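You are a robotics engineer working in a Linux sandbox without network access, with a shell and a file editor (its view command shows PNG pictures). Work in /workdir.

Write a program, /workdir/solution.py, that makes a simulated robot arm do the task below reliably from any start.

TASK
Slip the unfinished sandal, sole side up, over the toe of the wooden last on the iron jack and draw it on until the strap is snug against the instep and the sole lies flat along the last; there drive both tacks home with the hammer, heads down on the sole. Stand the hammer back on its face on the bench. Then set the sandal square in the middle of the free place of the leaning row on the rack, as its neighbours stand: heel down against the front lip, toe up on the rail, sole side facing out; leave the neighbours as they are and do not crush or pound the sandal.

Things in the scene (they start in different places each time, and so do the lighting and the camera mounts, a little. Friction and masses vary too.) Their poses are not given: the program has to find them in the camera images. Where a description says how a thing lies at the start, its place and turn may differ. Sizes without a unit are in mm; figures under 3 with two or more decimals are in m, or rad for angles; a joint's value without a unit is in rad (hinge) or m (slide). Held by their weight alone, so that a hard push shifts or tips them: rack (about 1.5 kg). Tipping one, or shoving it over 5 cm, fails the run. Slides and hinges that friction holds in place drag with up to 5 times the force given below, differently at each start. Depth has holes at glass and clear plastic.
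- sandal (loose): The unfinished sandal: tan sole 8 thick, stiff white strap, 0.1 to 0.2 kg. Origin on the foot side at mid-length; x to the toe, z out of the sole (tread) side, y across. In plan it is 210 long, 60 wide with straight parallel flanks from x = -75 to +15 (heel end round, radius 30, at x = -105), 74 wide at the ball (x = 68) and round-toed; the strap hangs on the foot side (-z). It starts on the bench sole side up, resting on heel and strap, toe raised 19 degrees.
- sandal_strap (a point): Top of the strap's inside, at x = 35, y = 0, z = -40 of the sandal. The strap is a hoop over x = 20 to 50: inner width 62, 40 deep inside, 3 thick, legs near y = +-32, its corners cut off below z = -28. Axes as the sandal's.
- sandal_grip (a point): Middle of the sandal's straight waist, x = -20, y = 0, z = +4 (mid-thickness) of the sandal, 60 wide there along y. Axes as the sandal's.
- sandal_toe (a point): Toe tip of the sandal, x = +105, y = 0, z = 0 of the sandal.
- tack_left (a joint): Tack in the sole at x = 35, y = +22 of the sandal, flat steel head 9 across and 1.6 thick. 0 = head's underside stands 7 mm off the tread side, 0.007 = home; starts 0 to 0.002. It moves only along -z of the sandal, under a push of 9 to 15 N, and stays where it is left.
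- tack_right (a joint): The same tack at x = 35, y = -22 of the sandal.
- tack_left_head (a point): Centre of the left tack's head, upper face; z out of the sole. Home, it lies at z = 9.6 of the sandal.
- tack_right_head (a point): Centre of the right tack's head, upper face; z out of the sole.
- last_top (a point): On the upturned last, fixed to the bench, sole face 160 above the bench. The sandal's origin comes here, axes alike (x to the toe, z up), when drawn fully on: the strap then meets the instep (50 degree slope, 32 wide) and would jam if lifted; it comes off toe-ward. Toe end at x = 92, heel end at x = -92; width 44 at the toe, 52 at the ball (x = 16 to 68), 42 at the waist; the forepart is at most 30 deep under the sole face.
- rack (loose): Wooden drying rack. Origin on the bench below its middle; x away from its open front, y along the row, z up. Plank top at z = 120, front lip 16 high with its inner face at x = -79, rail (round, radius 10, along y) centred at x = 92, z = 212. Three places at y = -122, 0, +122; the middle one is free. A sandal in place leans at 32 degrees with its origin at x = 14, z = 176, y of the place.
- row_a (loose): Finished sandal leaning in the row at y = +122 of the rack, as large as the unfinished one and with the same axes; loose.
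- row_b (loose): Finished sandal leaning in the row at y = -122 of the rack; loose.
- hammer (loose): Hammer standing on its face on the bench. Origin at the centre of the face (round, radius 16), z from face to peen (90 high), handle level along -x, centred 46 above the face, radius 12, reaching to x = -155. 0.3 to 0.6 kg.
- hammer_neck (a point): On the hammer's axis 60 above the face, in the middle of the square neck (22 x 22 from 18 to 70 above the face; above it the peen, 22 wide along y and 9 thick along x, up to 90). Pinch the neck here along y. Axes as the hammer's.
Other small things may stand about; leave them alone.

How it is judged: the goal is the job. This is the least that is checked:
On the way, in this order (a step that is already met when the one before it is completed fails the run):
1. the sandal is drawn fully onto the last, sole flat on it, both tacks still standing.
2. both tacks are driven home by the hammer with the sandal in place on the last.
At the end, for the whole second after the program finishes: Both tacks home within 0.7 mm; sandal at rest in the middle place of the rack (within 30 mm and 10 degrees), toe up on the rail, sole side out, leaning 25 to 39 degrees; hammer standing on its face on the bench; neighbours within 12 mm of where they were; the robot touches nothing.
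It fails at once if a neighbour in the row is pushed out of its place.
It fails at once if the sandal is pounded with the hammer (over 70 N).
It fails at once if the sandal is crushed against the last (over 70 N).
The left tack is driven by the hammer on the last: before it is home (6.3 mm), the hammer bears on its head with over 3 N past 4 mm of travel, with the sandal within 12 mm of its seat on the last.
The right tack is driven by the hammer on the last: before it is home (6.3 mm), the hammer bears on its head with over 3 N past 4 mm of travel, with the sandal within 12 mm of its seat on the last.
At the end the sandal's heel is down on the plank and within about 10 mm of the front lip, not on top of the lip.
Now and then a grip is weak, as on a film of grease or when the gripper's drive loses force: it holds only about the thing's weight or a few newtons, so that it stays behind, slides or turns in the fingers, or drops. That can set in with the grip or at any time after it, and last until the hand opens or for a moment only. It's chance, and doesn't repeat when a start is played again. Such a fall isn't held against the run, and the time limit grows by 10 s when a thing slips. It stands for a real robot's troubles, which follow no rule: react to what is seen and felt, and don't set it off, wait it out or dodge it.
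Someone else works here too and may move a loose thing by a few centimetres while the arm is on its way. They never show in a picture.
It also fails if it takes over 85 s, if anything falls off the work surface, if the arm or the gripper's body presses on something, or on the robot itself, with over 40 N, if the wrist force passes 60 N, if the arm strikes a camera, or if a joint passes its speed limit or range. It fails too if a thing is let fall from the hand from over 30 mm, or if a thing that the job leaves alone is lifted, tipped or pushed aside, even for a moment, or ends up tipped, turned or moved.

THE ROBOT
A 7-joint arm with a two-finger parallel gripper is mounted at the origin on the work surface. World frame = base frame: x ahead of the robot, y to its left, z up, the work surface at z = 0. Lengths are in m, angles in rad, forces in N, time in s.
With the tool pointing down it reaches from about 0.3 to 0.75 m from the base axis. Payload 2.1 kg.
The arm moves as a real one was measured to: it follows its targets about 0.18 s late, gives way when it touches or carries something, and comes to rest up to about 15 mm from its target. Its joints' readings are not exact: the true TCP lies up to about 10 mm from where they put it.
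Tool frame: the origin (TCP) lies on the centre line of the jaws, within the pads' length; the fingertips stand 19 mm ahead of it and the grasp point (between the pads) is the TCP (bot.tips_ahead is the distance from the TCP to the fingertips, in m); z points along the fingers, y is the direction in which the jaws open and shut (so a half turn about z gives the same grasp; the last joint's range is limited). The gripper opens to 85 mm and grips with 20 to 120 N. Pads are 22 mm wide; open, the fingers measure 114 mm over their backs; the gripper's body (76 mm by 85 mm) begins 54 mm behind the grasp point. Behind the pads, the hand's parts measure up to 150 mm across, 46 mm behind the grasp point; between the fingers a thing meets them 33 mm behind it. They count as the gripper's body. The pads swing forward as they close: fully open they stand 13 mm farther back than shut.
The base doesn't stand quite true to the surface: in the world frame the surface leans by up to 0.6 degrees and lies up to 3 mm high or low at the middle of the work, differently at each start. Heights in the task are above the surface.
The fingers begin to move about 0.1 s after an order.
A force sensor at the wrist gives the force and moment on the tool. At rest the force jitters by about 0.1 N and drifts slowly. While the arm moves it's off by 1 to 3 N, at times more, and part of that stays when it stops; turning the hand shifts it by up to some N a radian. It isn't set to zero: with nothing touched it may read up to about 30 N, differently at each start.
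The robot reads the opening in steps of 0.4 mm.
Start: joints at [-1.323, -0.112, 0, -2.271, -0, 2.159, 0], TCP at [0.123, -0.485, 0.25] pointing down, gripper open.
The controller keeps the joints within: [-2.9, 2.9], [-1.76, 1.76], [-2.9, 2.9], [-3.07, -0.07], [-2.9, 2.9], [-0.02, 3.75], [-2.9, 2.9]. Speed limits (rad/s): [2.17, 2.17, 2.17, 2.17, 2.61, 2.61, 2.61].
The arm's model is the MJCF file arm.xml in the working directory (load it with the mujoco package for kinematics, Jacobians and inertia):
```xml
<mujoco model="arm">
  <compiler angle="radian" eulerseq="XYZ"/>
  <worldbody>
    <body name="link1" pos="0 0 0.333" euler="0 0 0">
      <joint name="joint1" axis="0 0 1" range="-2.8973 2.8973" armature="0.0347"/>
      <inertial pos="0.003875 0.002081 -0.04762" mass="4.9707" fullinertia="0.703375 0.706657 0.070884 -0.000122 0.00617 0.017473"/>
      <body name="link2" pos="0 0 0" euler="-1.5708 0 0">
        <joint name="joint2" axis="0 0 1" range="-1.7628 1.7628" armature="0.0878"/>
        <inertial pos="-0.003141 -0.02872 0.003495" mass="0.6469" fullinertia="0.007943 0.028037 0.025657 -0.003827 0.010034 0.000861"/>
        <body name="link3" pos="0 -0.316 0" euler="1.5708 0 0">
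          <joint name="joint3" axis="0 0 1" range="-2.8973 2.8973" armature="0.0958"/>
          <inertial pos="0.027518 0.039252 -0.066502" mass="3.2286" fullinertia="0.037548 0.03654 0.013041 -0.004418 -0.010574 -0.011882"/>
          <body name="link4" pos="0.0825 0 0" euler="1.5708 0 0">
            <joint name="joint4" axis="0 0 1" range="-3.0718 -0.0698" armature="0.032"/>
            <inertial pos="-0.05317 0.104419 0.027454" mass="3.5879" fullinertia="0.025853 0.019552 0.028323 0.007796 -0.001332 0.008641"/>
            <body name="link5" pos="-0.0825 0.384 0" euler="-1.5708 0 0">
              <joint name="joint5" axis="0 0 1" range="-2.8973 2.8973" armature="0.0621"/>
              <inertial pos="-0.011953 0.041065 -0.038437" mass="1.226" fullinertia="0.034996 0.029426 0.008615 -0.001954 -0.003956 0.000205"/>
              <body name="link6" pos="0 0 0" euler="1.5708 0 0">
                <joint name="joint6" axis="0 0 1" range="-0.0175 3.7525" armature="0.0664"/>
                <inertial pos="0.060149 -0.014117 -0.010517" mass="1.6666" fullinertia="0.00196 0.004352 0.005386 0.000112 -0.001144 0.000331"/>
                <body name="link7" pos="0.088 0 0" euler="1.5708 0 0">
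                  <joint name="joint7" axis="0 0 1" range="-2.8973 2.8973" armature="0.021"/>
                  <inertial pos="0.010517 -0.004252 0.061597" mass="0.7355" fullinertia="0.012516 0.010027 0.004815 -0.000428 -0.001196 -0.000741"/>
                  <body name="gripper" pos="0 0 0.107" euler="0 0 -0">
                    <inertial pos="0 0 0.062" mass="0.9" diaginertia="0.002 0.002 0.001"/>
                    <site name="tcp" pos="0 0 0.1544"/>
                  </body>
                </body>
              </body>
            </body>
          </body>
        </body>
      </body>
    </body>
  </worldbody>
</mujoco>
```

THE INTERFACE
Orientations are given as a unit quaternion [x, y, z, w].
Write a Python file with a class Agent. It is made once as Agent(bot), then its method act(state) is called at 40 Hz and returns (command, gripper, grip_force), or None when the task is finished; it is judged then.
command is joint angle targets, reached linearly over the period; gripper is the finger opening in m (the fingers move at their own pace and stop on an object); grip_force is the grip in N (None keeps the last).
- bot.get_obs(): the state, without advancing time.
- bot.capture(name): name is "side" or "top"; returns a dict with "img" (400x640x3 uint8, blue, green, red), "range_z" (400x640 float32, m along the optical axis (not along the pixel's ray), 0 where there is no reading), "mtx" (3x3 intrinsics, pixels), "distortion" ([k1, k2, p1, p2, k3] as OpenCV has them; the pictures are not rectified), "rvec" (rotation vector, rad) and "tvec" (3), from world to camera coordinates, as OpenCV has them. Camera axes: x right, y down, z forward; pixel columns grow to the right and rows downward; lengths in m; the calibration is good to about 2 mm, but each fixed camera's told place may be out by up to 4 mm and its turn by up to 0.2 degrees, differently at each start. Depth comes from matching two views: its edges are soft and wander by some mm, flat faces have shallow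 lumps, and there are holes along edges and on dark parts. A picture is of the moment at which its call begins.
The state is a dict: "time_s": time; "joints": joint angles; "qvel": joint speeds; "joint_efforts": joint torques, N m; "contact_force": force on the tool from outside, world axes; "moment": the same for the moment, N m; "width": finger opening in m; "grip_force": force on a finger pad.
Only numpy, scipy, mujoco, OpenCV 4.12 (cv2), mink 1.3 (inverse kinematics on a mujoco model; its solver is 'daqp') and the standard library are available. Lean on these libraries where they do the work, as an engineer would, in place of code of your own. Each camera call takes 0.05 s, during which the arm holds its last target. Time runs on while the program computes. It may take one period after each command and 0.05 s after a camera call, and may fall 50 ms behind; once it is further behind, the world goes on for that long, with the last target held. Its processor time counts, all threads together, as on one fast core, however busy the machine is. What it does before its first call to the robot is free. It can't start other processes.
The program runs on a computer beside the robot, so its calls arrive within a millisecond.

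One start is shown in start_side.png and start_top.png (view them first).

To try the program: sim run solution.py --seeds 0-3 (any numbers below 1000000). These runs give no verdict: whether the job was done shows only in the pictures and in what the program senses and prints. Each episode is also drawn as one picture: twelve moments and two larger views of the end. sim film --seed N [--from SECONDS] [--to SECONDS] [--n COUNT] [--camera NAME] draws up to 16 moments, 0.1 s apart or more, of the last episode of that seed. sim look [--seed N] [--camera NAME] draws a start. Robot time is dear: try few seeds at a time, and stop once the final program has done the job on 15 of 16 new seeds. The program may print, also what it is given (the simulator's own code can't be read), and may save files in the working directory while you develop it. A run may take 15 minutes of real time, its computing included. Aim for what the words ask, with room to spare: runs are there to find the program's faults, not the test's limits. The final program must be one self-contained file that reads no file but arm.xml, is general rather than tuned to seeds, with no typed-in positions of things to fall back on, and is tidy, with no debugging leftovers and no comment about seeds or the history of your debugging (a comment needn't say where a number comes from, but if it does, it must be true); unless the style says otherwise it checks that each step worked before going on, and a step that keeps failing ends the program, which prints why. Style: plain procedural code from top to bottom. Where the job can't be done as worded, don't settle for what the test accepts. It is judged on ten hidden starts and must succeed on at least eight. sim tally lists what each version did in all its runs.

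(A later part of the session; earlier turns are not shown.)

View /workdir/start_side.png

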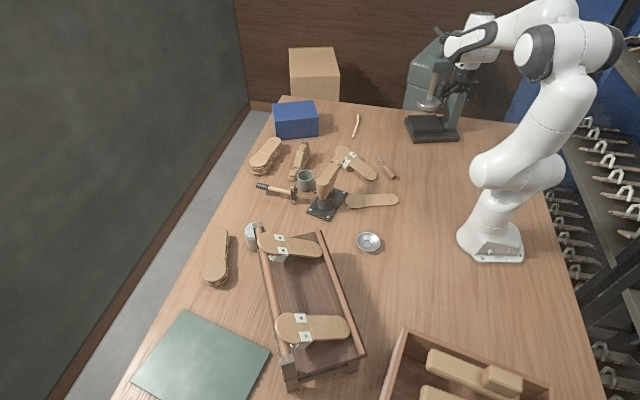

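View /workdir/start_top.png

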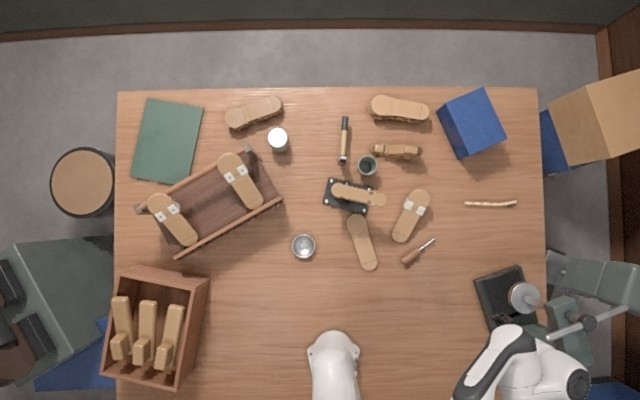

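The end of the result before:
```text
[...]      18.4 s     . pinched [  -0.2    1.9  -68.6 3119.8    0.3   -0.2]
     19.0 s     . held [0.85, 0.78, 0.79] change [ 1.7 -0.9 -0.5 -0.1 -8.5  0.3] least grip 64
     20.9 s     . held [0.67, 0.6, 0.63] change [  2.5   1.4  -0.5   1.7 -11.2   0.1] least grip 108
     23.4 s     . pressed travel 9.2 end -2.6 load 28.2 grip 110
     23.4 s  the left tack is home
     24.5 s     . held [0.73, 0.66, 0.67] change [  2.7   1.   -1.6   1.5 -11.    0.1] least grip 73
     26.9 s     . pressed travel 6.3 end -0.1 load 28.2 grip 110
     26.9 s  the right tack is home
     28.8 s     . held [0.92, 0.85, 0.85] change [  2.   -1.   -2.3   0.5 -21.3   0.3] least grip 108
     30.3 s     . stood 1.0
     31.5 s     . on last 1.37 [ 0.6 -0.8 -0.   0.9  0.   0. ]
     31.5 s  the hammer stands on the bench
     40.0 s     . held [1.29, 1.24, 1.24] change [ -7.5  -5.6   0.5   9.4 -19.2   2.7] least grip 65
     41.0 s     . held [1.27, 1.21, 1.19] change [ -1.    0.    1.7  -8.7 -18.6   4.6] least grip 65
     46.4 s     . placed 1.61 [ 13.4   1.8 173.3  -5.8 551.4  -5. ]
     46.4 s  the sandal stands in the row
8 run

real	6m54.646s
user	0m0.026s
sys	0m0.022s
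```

```bash
cd /workdir; cat > v.py <<'E'
from ov import *
r=[]
for L in('2188','3718'):
  T,C,S=load(L);print(S)
  for i in list(range(4,len(C)-1,2))[:3]:
    V=views(C,i);H=at(C[i]);P=C[i][4]['sandal'];print(coordinates(P),coordinates(C[i][4]['last']),coordinates(H))
    r.append(np.hstack([crop(C[i+k],V[k],P[:3,3],[(apply(P,SANDAL.edges[:,:3]),(0,0,255))],h=60,s=4) for k in(0,1)]))
sheet(r,2)
E
python v.py; python pl.py 3718
```

View /workdir/pics/s.png

View /workdir/pics/t.png

```text
[(0.0, '   . sandal 0.89'), (0.0, '   . last 0.78'), (0.0, '   . rack 0.88'), (0.0, '   . hammer 0.47'), (3.5667, '   . again [1.04, 1.05]'), (5.2167, 'the fingers closed to 7 mm, not on the sandal'), (8.5167, "   . recover {'bench': np.float64(0.5377919363089388), 'last': np.float64(0.47644826366005566), 'rack': np.float64(-0.05900180377052233)}"), (8.5167, 'stopped: the sandal does not lie sole side up anywhere within reach')]
[ 0.4941 -0.2789  0.0342  0.3748  0.3316 -0.    ] [ 0.5102 -0.0505  0.16   -1.8152 -0.     -0.    ] [ 0.465  -0.2902  0.0653  0.3756  0.3318 -0.0002]
[ 0.2056 -0.5463  0.0342 -2.3922  0.3316  0.    ] [ 0.5102 -0.0505  0.16   -1.8152 -0.     -0.    ] [ 0.0952 -0.379   0.2471 -1.3213  0.008   0.0062]
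[(0.0, '   . sandal 0.89'), (0.0, '   . last 0.74'), (0.0, '   . rack 0.88'), (0.0, '   . hammer 0.71'), (3.1917, '   . again [0.72, 1.1]'), (3.1917, 'the sandal has been moved'), (4.2167, '   . again [1.07, 1.07]'), (4.6667, 'a finger came down on something'), (5.4167, '   . again [1.09, 1.11]'), (5.9167, 'a finger came down on something'), (6.6917, '   . again [1.11, 1.11]'), (7.1917, 'a finger came down on something'), (7.9667, '   . again [1.05, 1.05]'), (8.4917, 'a finger came down on something'), (9.1417, "stopped: the fingers can't be brought round the sandal")]
[ 0.53   -0.404   0.0342 -0.545   0.3316 -0.    ] [ 0.5461 -0.0312  0.16   -1.6737 -0.     -0.    ] [ 0.484  -0.383   0.0652 -0.5472  0.3319 -0.0001]
[ 0.53   -0.404   0.0342 -0.545   0.3316 -0.    ] [ 0.5461 -0.0312  0.16   -1.6737 -0.     -0.    ] [ 0.5032 -0.3883  0.0664 -0.5464  0.3329 -0.0005]
[ 0.53   -0.404   0.0342 -0.545   0.3316 -0.    ] [ 0.5461 -0.0312  0.16   -1.6737 -0.     -0.    ] [ 0.5022 -0.3878  0.0632 -0.544   0.328  -0.0001]
```

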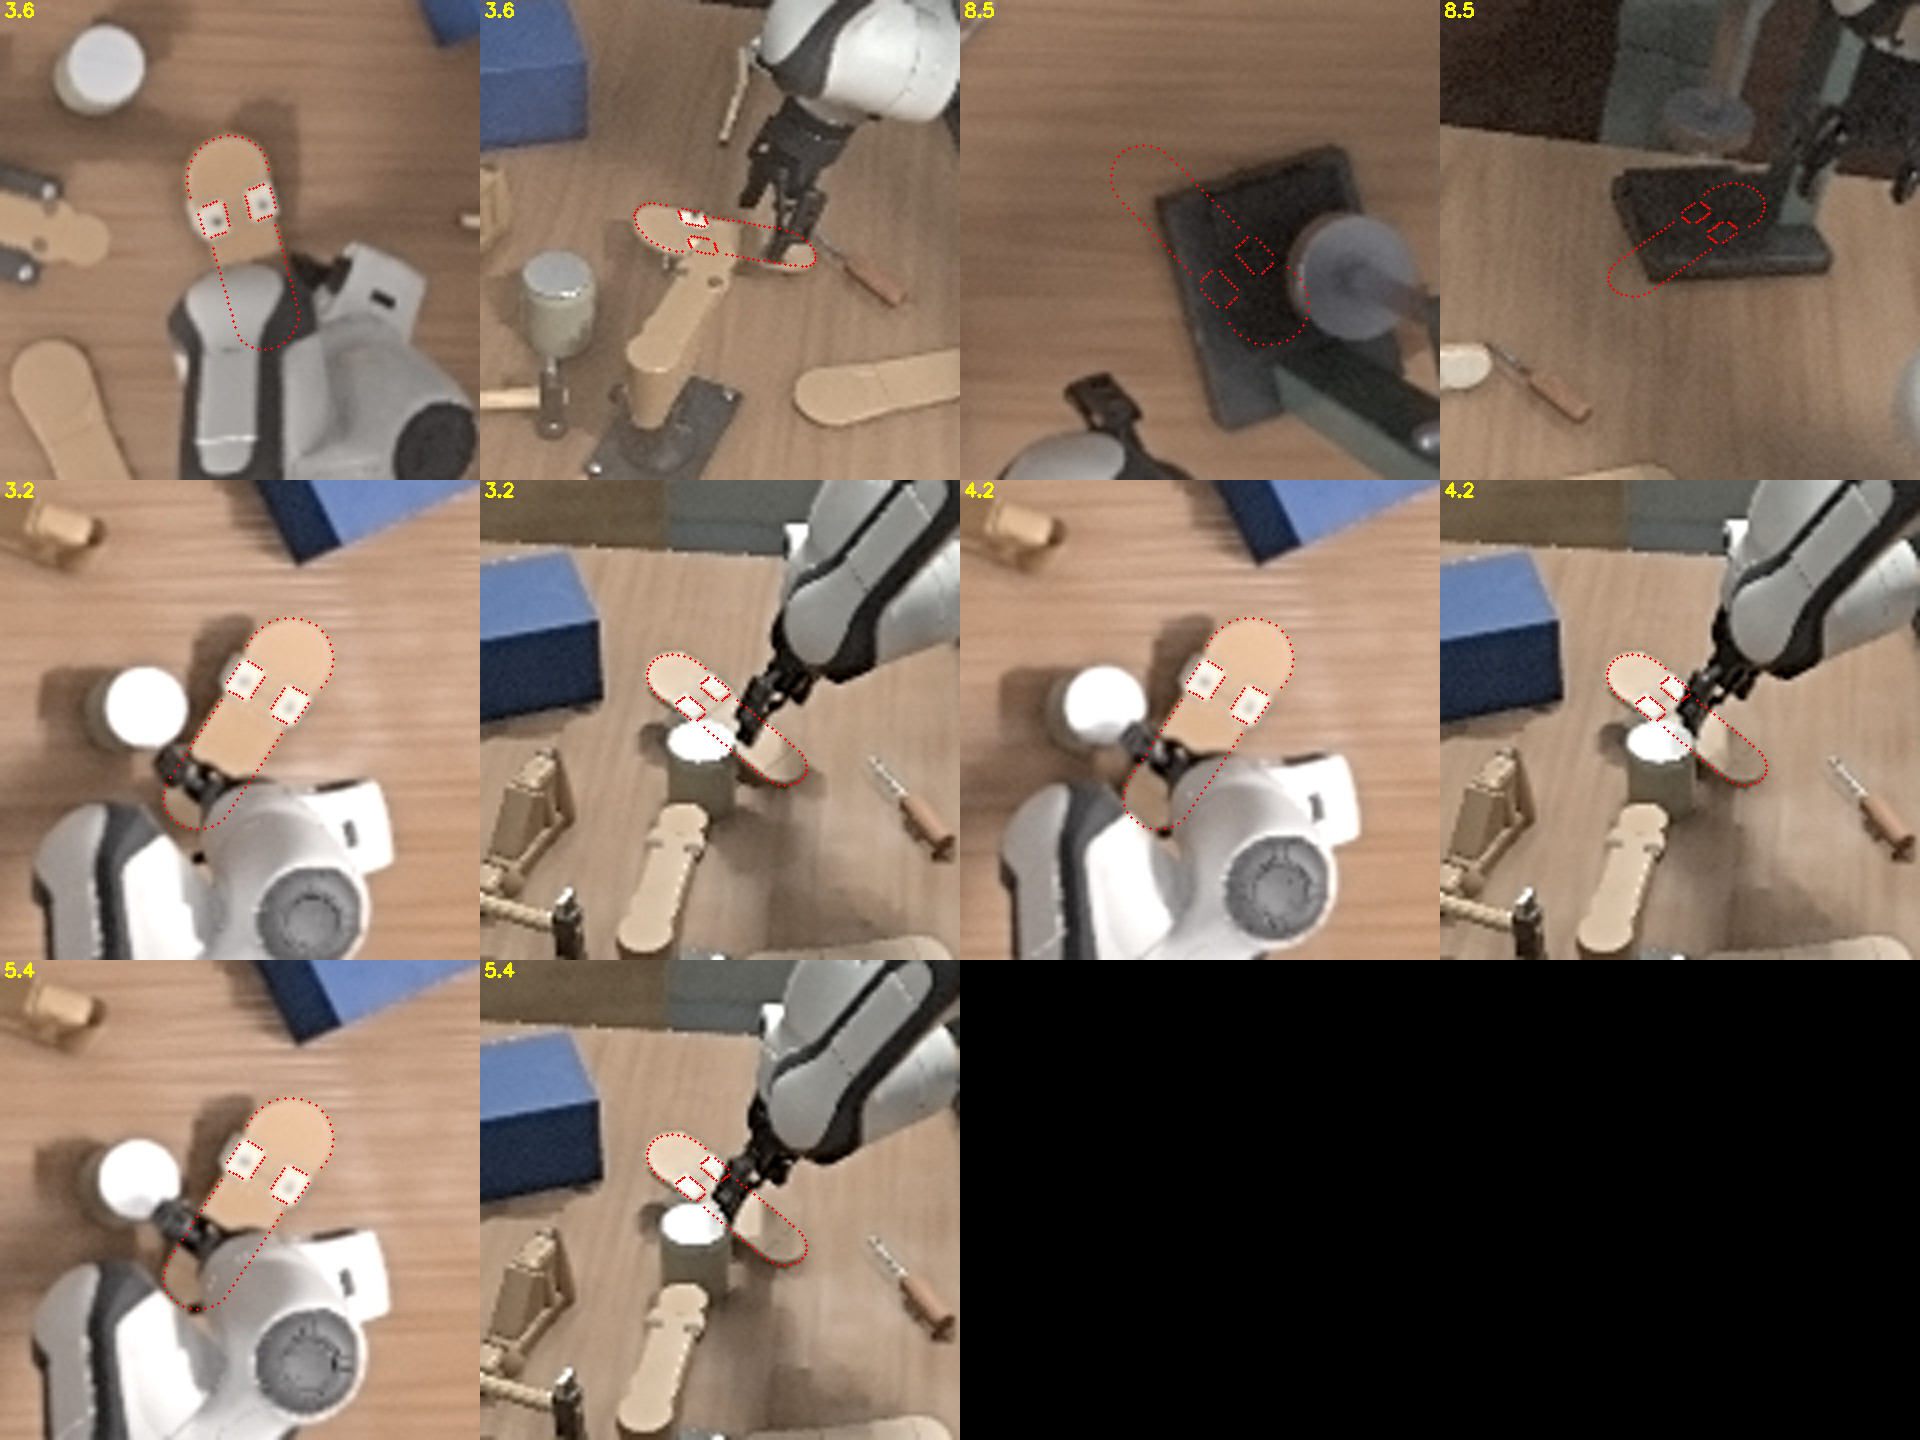

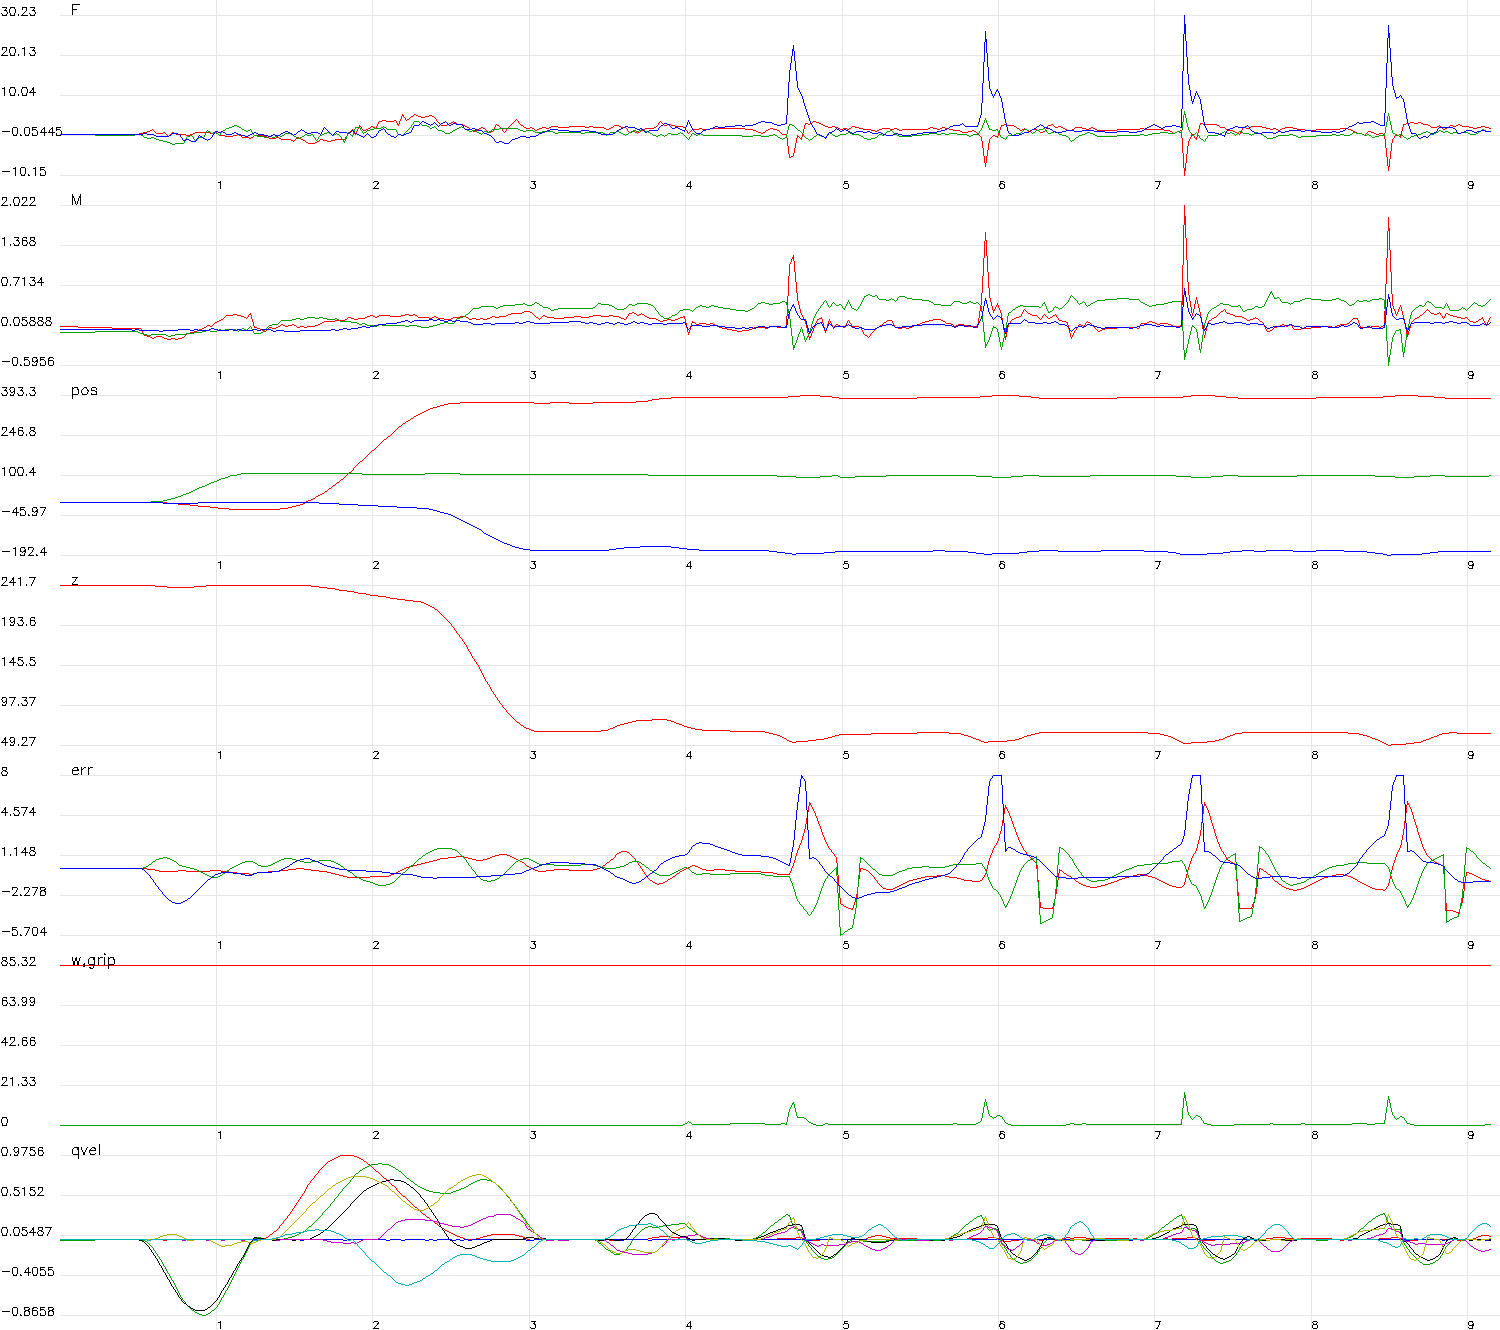

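```bash
cd /workdir; sim film --seed 10 --from 4.2 --to 5.4 --n 12; python pl.py 2188 3 7;cat > v.py <<'E'
from ov import *
r=[]
T,C,S=load('2188')
for i in(4,6):
    V=views(C,i);P=C[4][4]['sandal']
    r.append(np.hstack([crop(C[i+k],V[k],P[:3,3],[],h=40,s=6) for k in(0,1)]))
T,C,S=load('5048')
for t in(16.1,18.4,19.1,21,28.9,31.4,35.1,56):
    i=min(range(4,len(C)-1,2),key=lambda i:abs(C[i][2]['time_s']-t));V=views(C,i);H=at(C[i])
    P=C[i][4]['hammer'] if C[i][2]['width']>.03 else H@inv(HAMMER_GRASP)
    if t>50: P=H@inv(SANDAL_GRASP)
    r.append(np.hstack([crop(C[i+k],V[k],apply(P,np.array([-.06*(t<50),0,.04*(t<50)])),[(apply(P,(HAMMER if t<50 else SANDAL).edges[::2,:3]),(0,0,255))],h=40,s=6) for k in(0,1)]))
sheet(r,2)
E
python v.py
```

View /workdir/pics/s.png

View /workdir/pics/t.png

```text
picture: /workdir/pics/part_1_10.png
```

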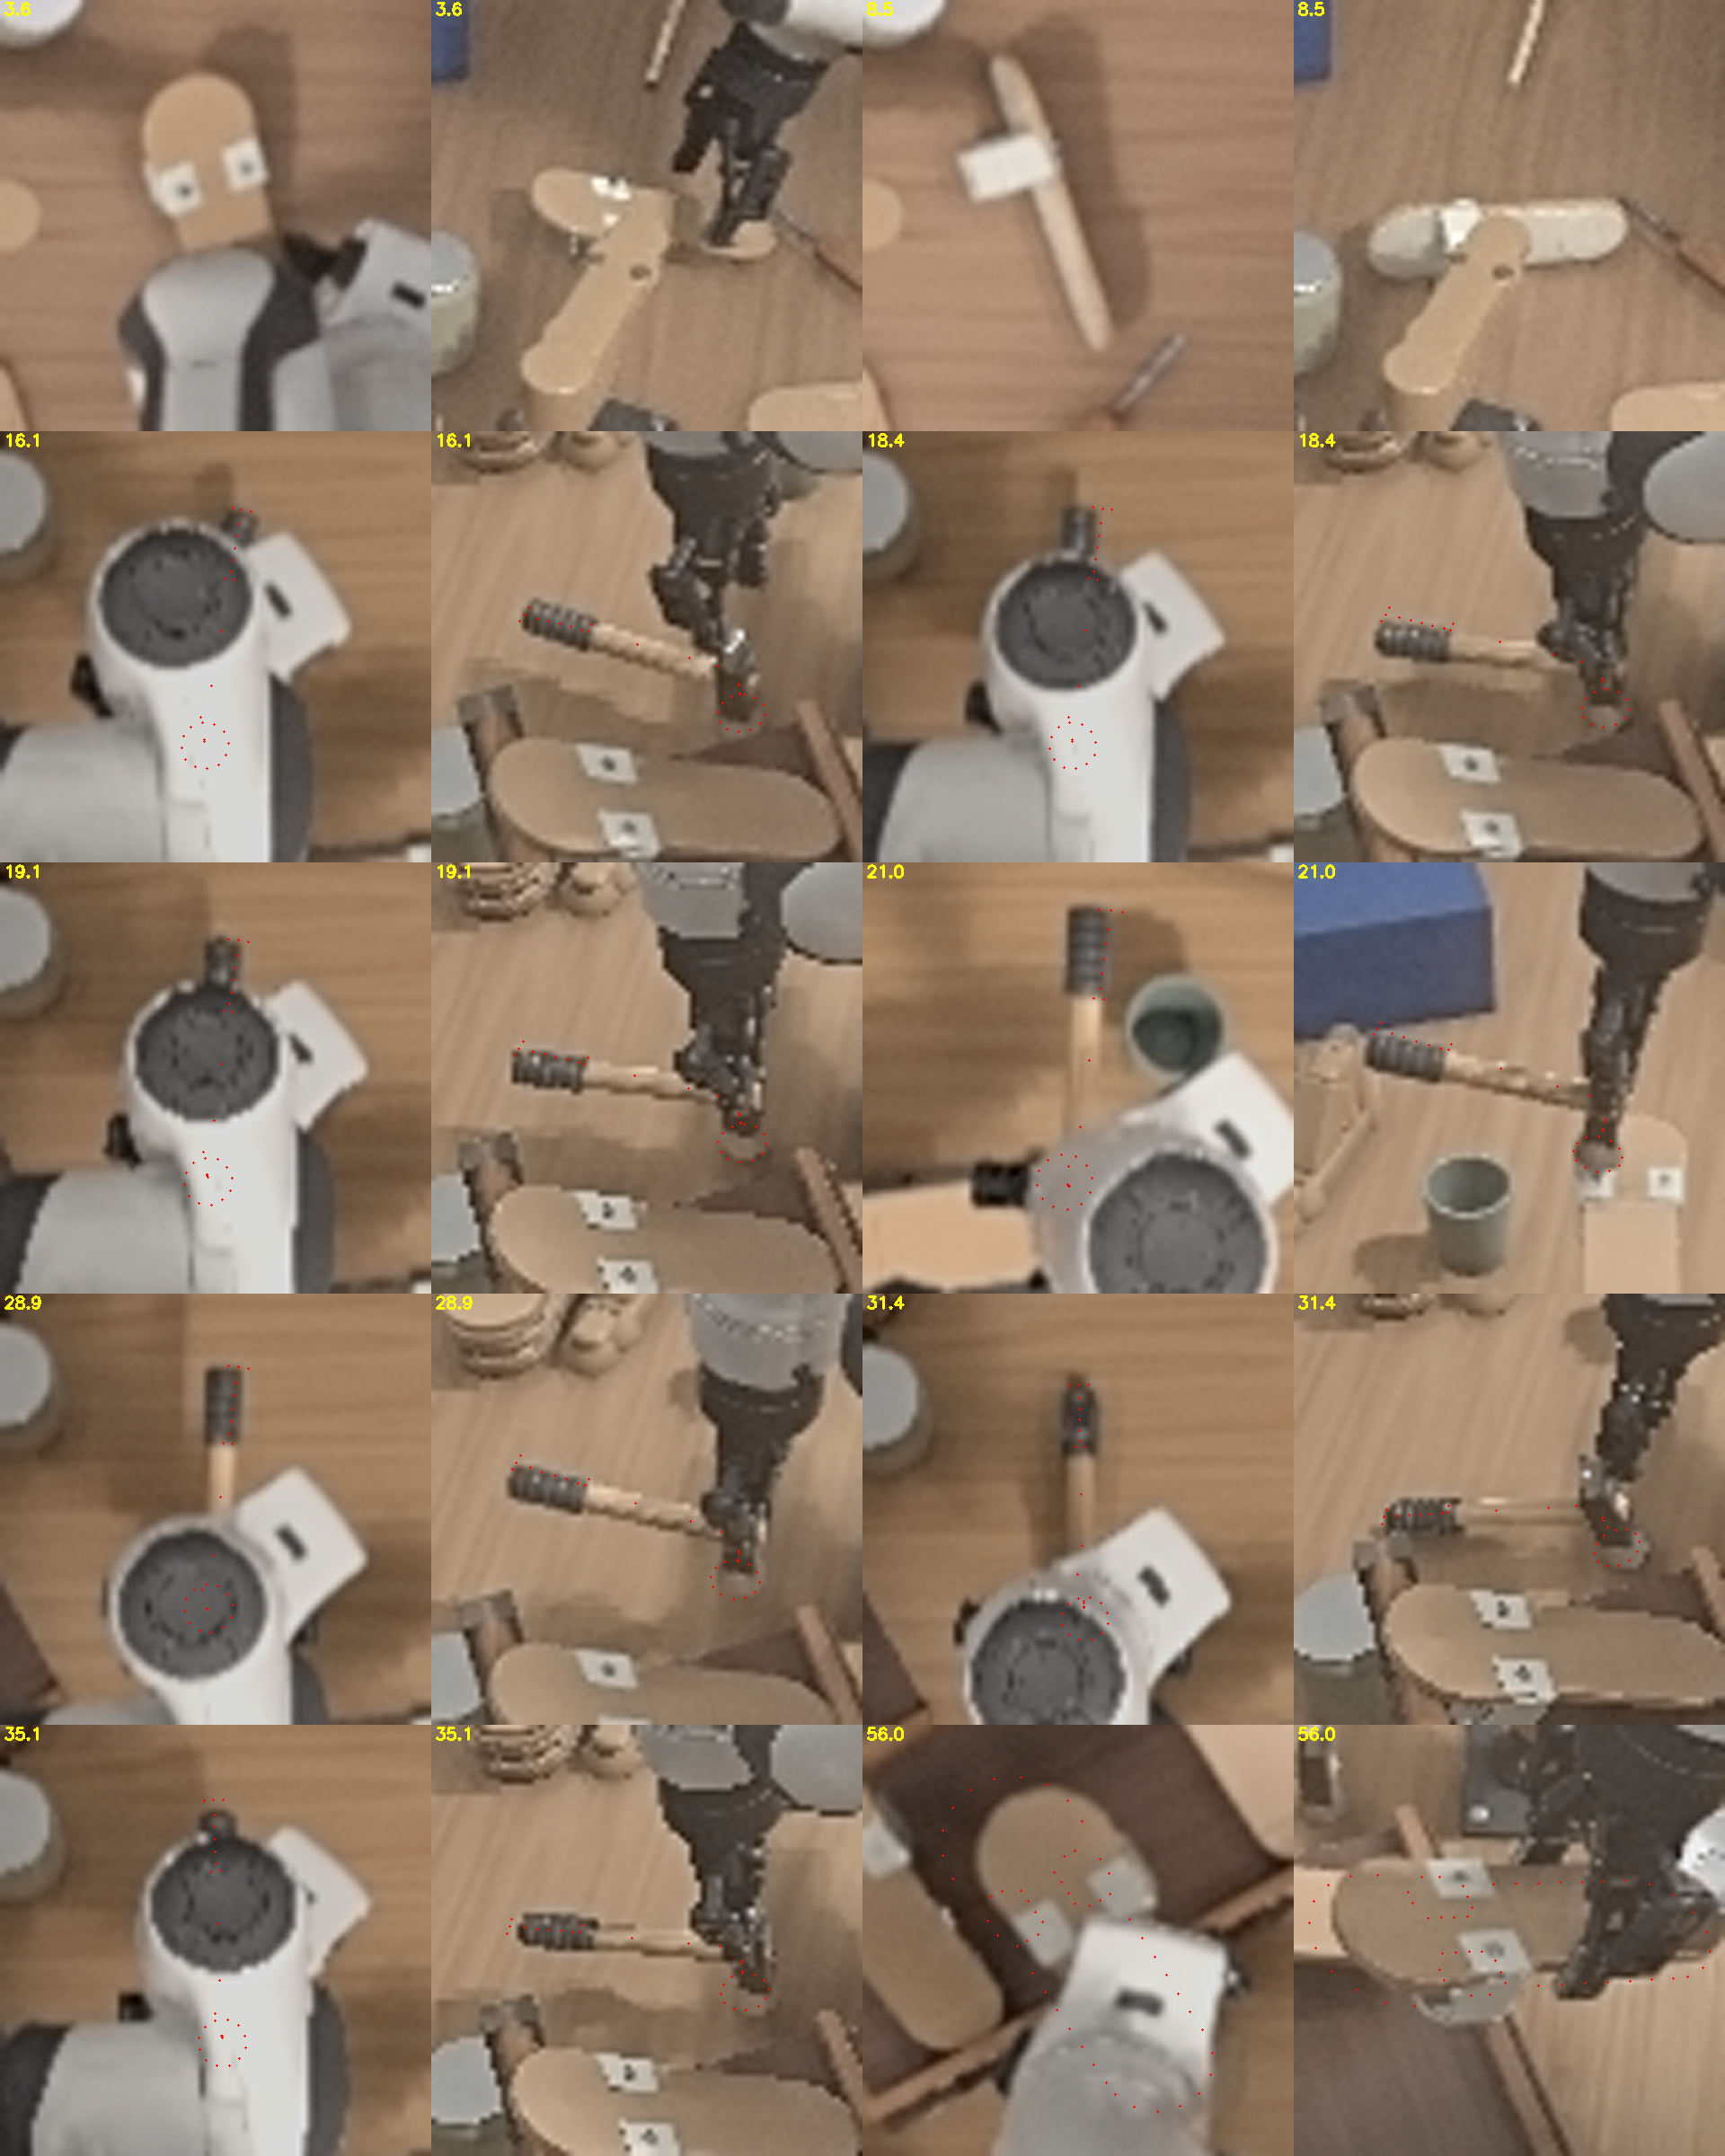

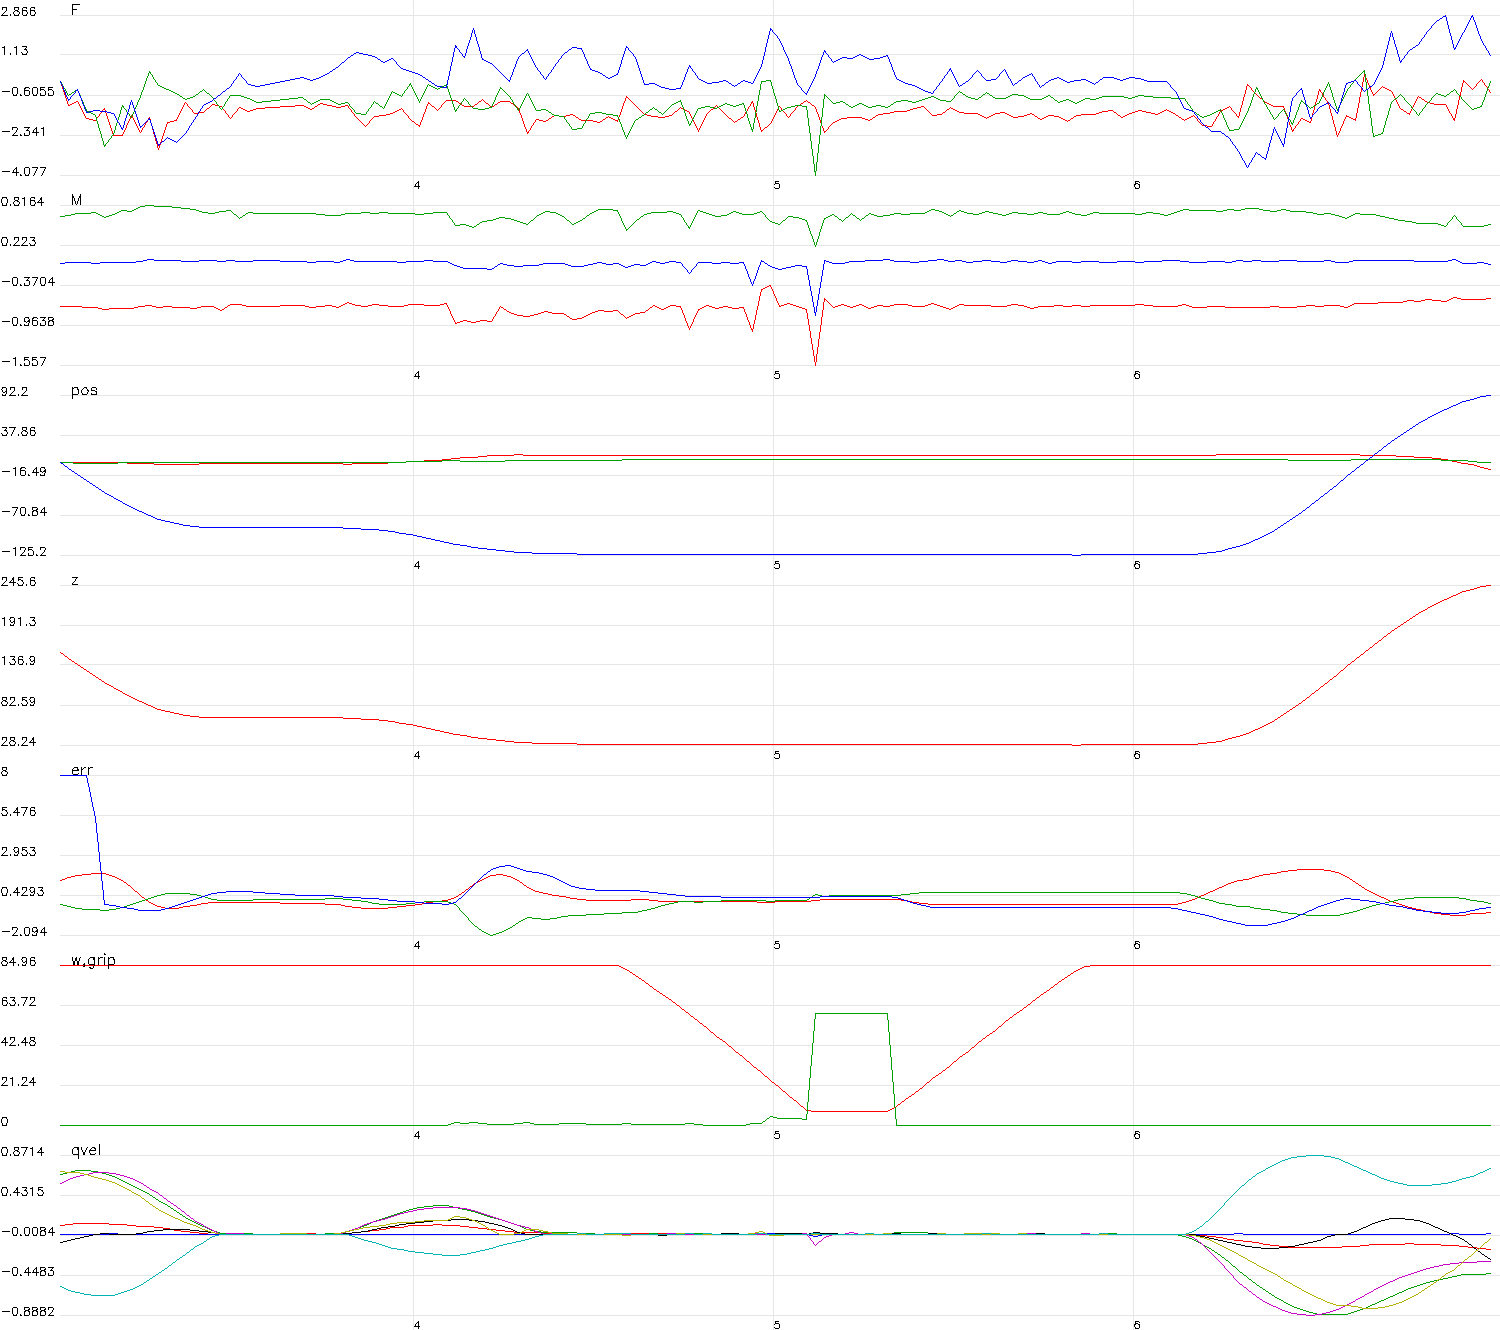

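```bash
cd /workdir; cat > cal.py <<'E'
from ov import *
import re,glob,pickle
from scipy.optimize import minimize
np.set_printoptions(precision=1,suppress=True,linewidth=200)
D={}
for f in sorted(glob.glob('logs/*.pkl')):
    L=f[5:-4];T,C,S=load(L);M=[]
    if len(C)<8: continue
    b0=C[4][3]
    for t,s in S:
        m=re.match(r'\s+\.\s+(pinched|now) \[(.*)\]',s)
        if not m: continue
        x=np.array(m[2].split(),float)/1e3;c=min(C[4:],key=lambda c:abs(c[2]['time_s']-t))
        ham=c[2]['width']<.03
        if ham and L in('3378','252','3053','7630','1457','3348','1809'): continue
        H=at(c);held=pose(*x);y=apply(held,inv(held)[:3,3]*[1,0,1])[1]+(c[3]-b0)[:3,3]@H[:3,1]
        mujoco.mj_comPos(R.model,R.data);J=np.zeros((3,7));mujoco.mj_jacSite(R.model,R.data,J,None,0)
        if M and np.linalg.norm(M[-1][2]-H[:3,3])<.12 and M[-1][3]==ham and abs(M[-1][0][7:]@H[:2,1])>.95: continue
        M.append((np.r_[H[:3,1]@J,H[:2,1]],y,H[:3,3],ham))
    if M: D[L]=M;print(L,[('H' if m[3] else '')+'%.1f'%(m[1]*1e3) for m in M])
def nll(p,ret=False):
    sj,sc,sn,sm=np.exp(p);A=np.vstack([m[0] for M in D.values() for m in M]);y=np.array([m[1] for M in D.values() for m in M]);g=np.array([i for i,M in enumerate(D.values()) for m in M])
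    K=(A*([sj**2]*7+[sc**2]*2))@A.T*(g[:,None]==g)+np.eye(len(y))*sn**2+sm**2*A[:,:7]@A[:,:7].T
    a=np.linalg.solve(K,y)
    if ret: return sm**2*A[:,:7].T@a,A
    return y@a+np.linalg.slogdet(K)[1]
o=minimize(nll,np.log([.004,.003,.001,.005]),method='Nelder-Mead');print(np.exp(o.x)*1e3,o.fun);mu,A=nll(o.x,True);print(mu*1e3,A[:8,:7]@mu*1e3)
print(nll(o.x*[1,1,1,3]),nll(o.x*[3,1,1,1]))
E
OMP_NUM_THREADS=1 python cal.py
python - <<'E'
import sys;sys.path.insert(0,'/workdir')
import os;os.chdir('/workdir')
from lib import *
for L,a,b in(('5048',17.7,18.4),('1661',5.2,5.6),('2188',4.05,4.3)):
    T,C,S=load(L)
    for x in T:
        s=x[0]
        if a<s['time_s']<b: print('%.3f %.1f %.2f'%(s['time_s'],s['width']*1e3,s['grip_force']),s['contact_force'].round(2),s['moment'].round(3))
E
```

```text
1450 ['8.5', '-6.9', 'H5.6', '4.8']
1457 ['1.1', '-8.6', '0.6']
1661 ['10.9', '-5.1', 'H8.8', '1.1']
1809 ['6.1', '-5.5', '2.5']
252 ['7.7', '-3.5', '2.0']
2690 ['-2.1', '-5.1', 'H9.2', '5.2']
3053 ['6.2', '-7.0', '1.8']
3348 ['4.3', '-7.9', '5.9']
3378 ['9.4', '-8.0', '5.1']
4173 ['1.0', '-4.2', 'H5.3', '3.1']
5048 ['-1.0', '-6.7', 'H7.9', '5.7']
7630 ['5.6', '-8.5', '3.1']
8438 ['-1.0', '-8.4', 'H7.5', '4.3']
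[ 0.   1.4  1.  16.3] -518.9430510192894
[-12.4  -5.9  17.5  -6.6  25.1 -17.3   0. ] [ 9.  -5.1  5.9  3.7  0.2 -7.6  2.5  7.7]
6.679146205852476 -518.9430510192899
17.725 51.8 0.00 [-3.52  3.7  -4.04] [-0.073 -0.004  0.055]
17.750 51.8 0.00 [-3.75  3.68 -3.8 ] [-0.083  0.069  0.042]
17.775 51.8 0.00 [-3.85  3.81 -3.69] [-0.068  0.021  0.069]
17.800 51.8 0.00 [-3.32  3.97 -3.02] [-0.061 -0.039  0.042]
17.825 51.8 0.00 [-3.64  3.97 -3.65] [-0.062  0.025  0.042]
17.850 51.8 0.00 [-3.77  3.81 -3.7 ] [-0.063  0.005  0.056]
17.875 51.8 0.00 [-3.71  3.82 -3.65] [-0.086  0.013  0.054]
17.900 51.8 0.00 [-3.63  3.82 -3.45] [-0.07   0.006  0.045]
17.925 51.8 0.00 [-3.67  3.97 -3.5 ] [-0.055  0.009  0.05 ]
17.950 51.8 0.00 [-3.65  3.77 -3.63] [-0.079  0.017  0.047]
17.975 51.8 0.00 [-3.67  3.8  -3.65] [-0.072  0.013  0.039]
18.000 49.7 0.00 [-3.55  3.83 -3.64] [-0.068  0.006  0.049]
18.025 46.1 0.52 [-3.34  4.31 -2.27] [ 0.006 -0.062  0.101]
18.050 42.5 0.45 [-3.66  4.88 -2.37] [0.198 0.007 0.073]
18.075 38.9 0.56 [-4.06  5.76 -3.11] [ 0.547  0.116 -0.035]
18.100 34.9 0.90 [-4.16  5.52 -2.23] [0.497 0.108 0.043]
18.125 31.3 0.40 [-3.52  4.78 -2.74] [ 0.134 -0.025  0.068]
18.150 27.4 0.61 [-3.72  4.78 -2.7 ] [0.268 0.    0.064]
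18.175 23.8 11.52 [-3.54  5.43 -2.92] [0.499 0.04  0.31 ]
18.200 21.2 92.40 [-4.1   4.87  1.55] [0.297 0.131 0.066]
18.225 20.9 104.99 [-3.21  4.09 -4.86] [ 0.037 -0.093  0.027]
18.250 20.9 105.56 [-3.63  4.45 -2.67] [0.103 0.021 0.054]
18.275 20.9 105.34 [-3.39  4.   -4.06] [-0.119 -0.013  0.046]
18.300 20.9 105.45 [-3.67  3.93 -2.9 ] [ 0.036 -0.031  0.042]
18.325 20.9 105.41 [-3.44  3.81 -3.37] [-0.085 -0.033  0.047]
18.350 20.9 105.45 [-3.56  3.83 -3.07] [-0.033 -0.003  0.049]
18.375 20.9 105.44 [-3.59  3.9  -3.21] [-0.02  -0.03   0.037]
5.225 82.8 0.00 [-1.66 13.35  3.74] [ 0.309  0.673 -0.322]
5.250 79.6 0.00 [-1.91 13.67  3.45] [ 0.408  0.705 -0.305]
5.275 76.3 0.17 [-2.01 13.2   4.37] [ 0.183  0.709 -0.379]
5.300 72.7 0.19 [-1.94 13.44  4.28] [ 0.254  0.717 -0.345]
5.325 69.5 0.19 [-2.22 13.28  4.12] [ 0.259  0.769 -0.366]
5.350 65.9 0.22 [-2.39 12.96  4.36] [ 0.222  0.768 -0.38 ]
5.375 62.3 0.20 [-2.11 13.15  4.42] [ 0.214  0.73  -0.366]
5.400 59.0 63.71 [-2.48 12.37  7.11] [ 0.062  0.486 -0.277]
5.425 59.0 63.21 [-2.35 13.37  3.49] [ 0.332  0.808 -0.316]
5.450 59.0 63.21 [-1.73 13.25  3.36] [ 0.281  0.749 -0.344]
5.475 59.0 63.20 [-1.71 13.74  2.31] [ 0.361  0.774 -0.339]
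5.500 59.0 63.22 [-1.78 13.47  3.34] [ 0.296  0.713 -0.332]
5.525 59.0 63.44 [-1.48 13.48  4.99] [ 0.315  0.447 -0.329]
5.550 59.0 63.38 [-1.67 13.55  4.78] [ 0.38   0.563 -0.314]
5.575 59.0 63.38 [-2.   12.95  5.06] [ 0.16   0.721 -0.388]
4.067 85.0 0.00 [3.87 9.94 6.1 ] [-0.677  0.705 -0.021]
4.092 85.0 0.00 [ 4.3  10.16  6.03] [-0.652  0.699 -0.025]
4.117 85.0 1.56 [4.31 9.01 7.87] [-0.943  0.513 -0.08 ]
4.142 85.0 1.05 [4.01 9.57 7.34] [-0.898  0.52  -0.119]
4.167 85.0 1.13 [4.03 9.13 8.58] [-0.923  0.486 -0.118]
4.192 85.0 0.61 [4.34 9.07 7.23] [-0.891  0.565 -0.118]
4.217 85.0 0.45 [3.97 9.19 7.06] [-0.914  0.584 -0.136]
4.242 85.0 0.29 [ 4.26 10.03  6.67] [-0.683  0.626 -0.053]
4.267 85.0 0.18 [4.23 9.66 6.28] [-0.781  0.622 -0.086]
4.292 85.0 0.57 [3.95 9.04 7.32] [-0.829  0.574 -0.097]
```

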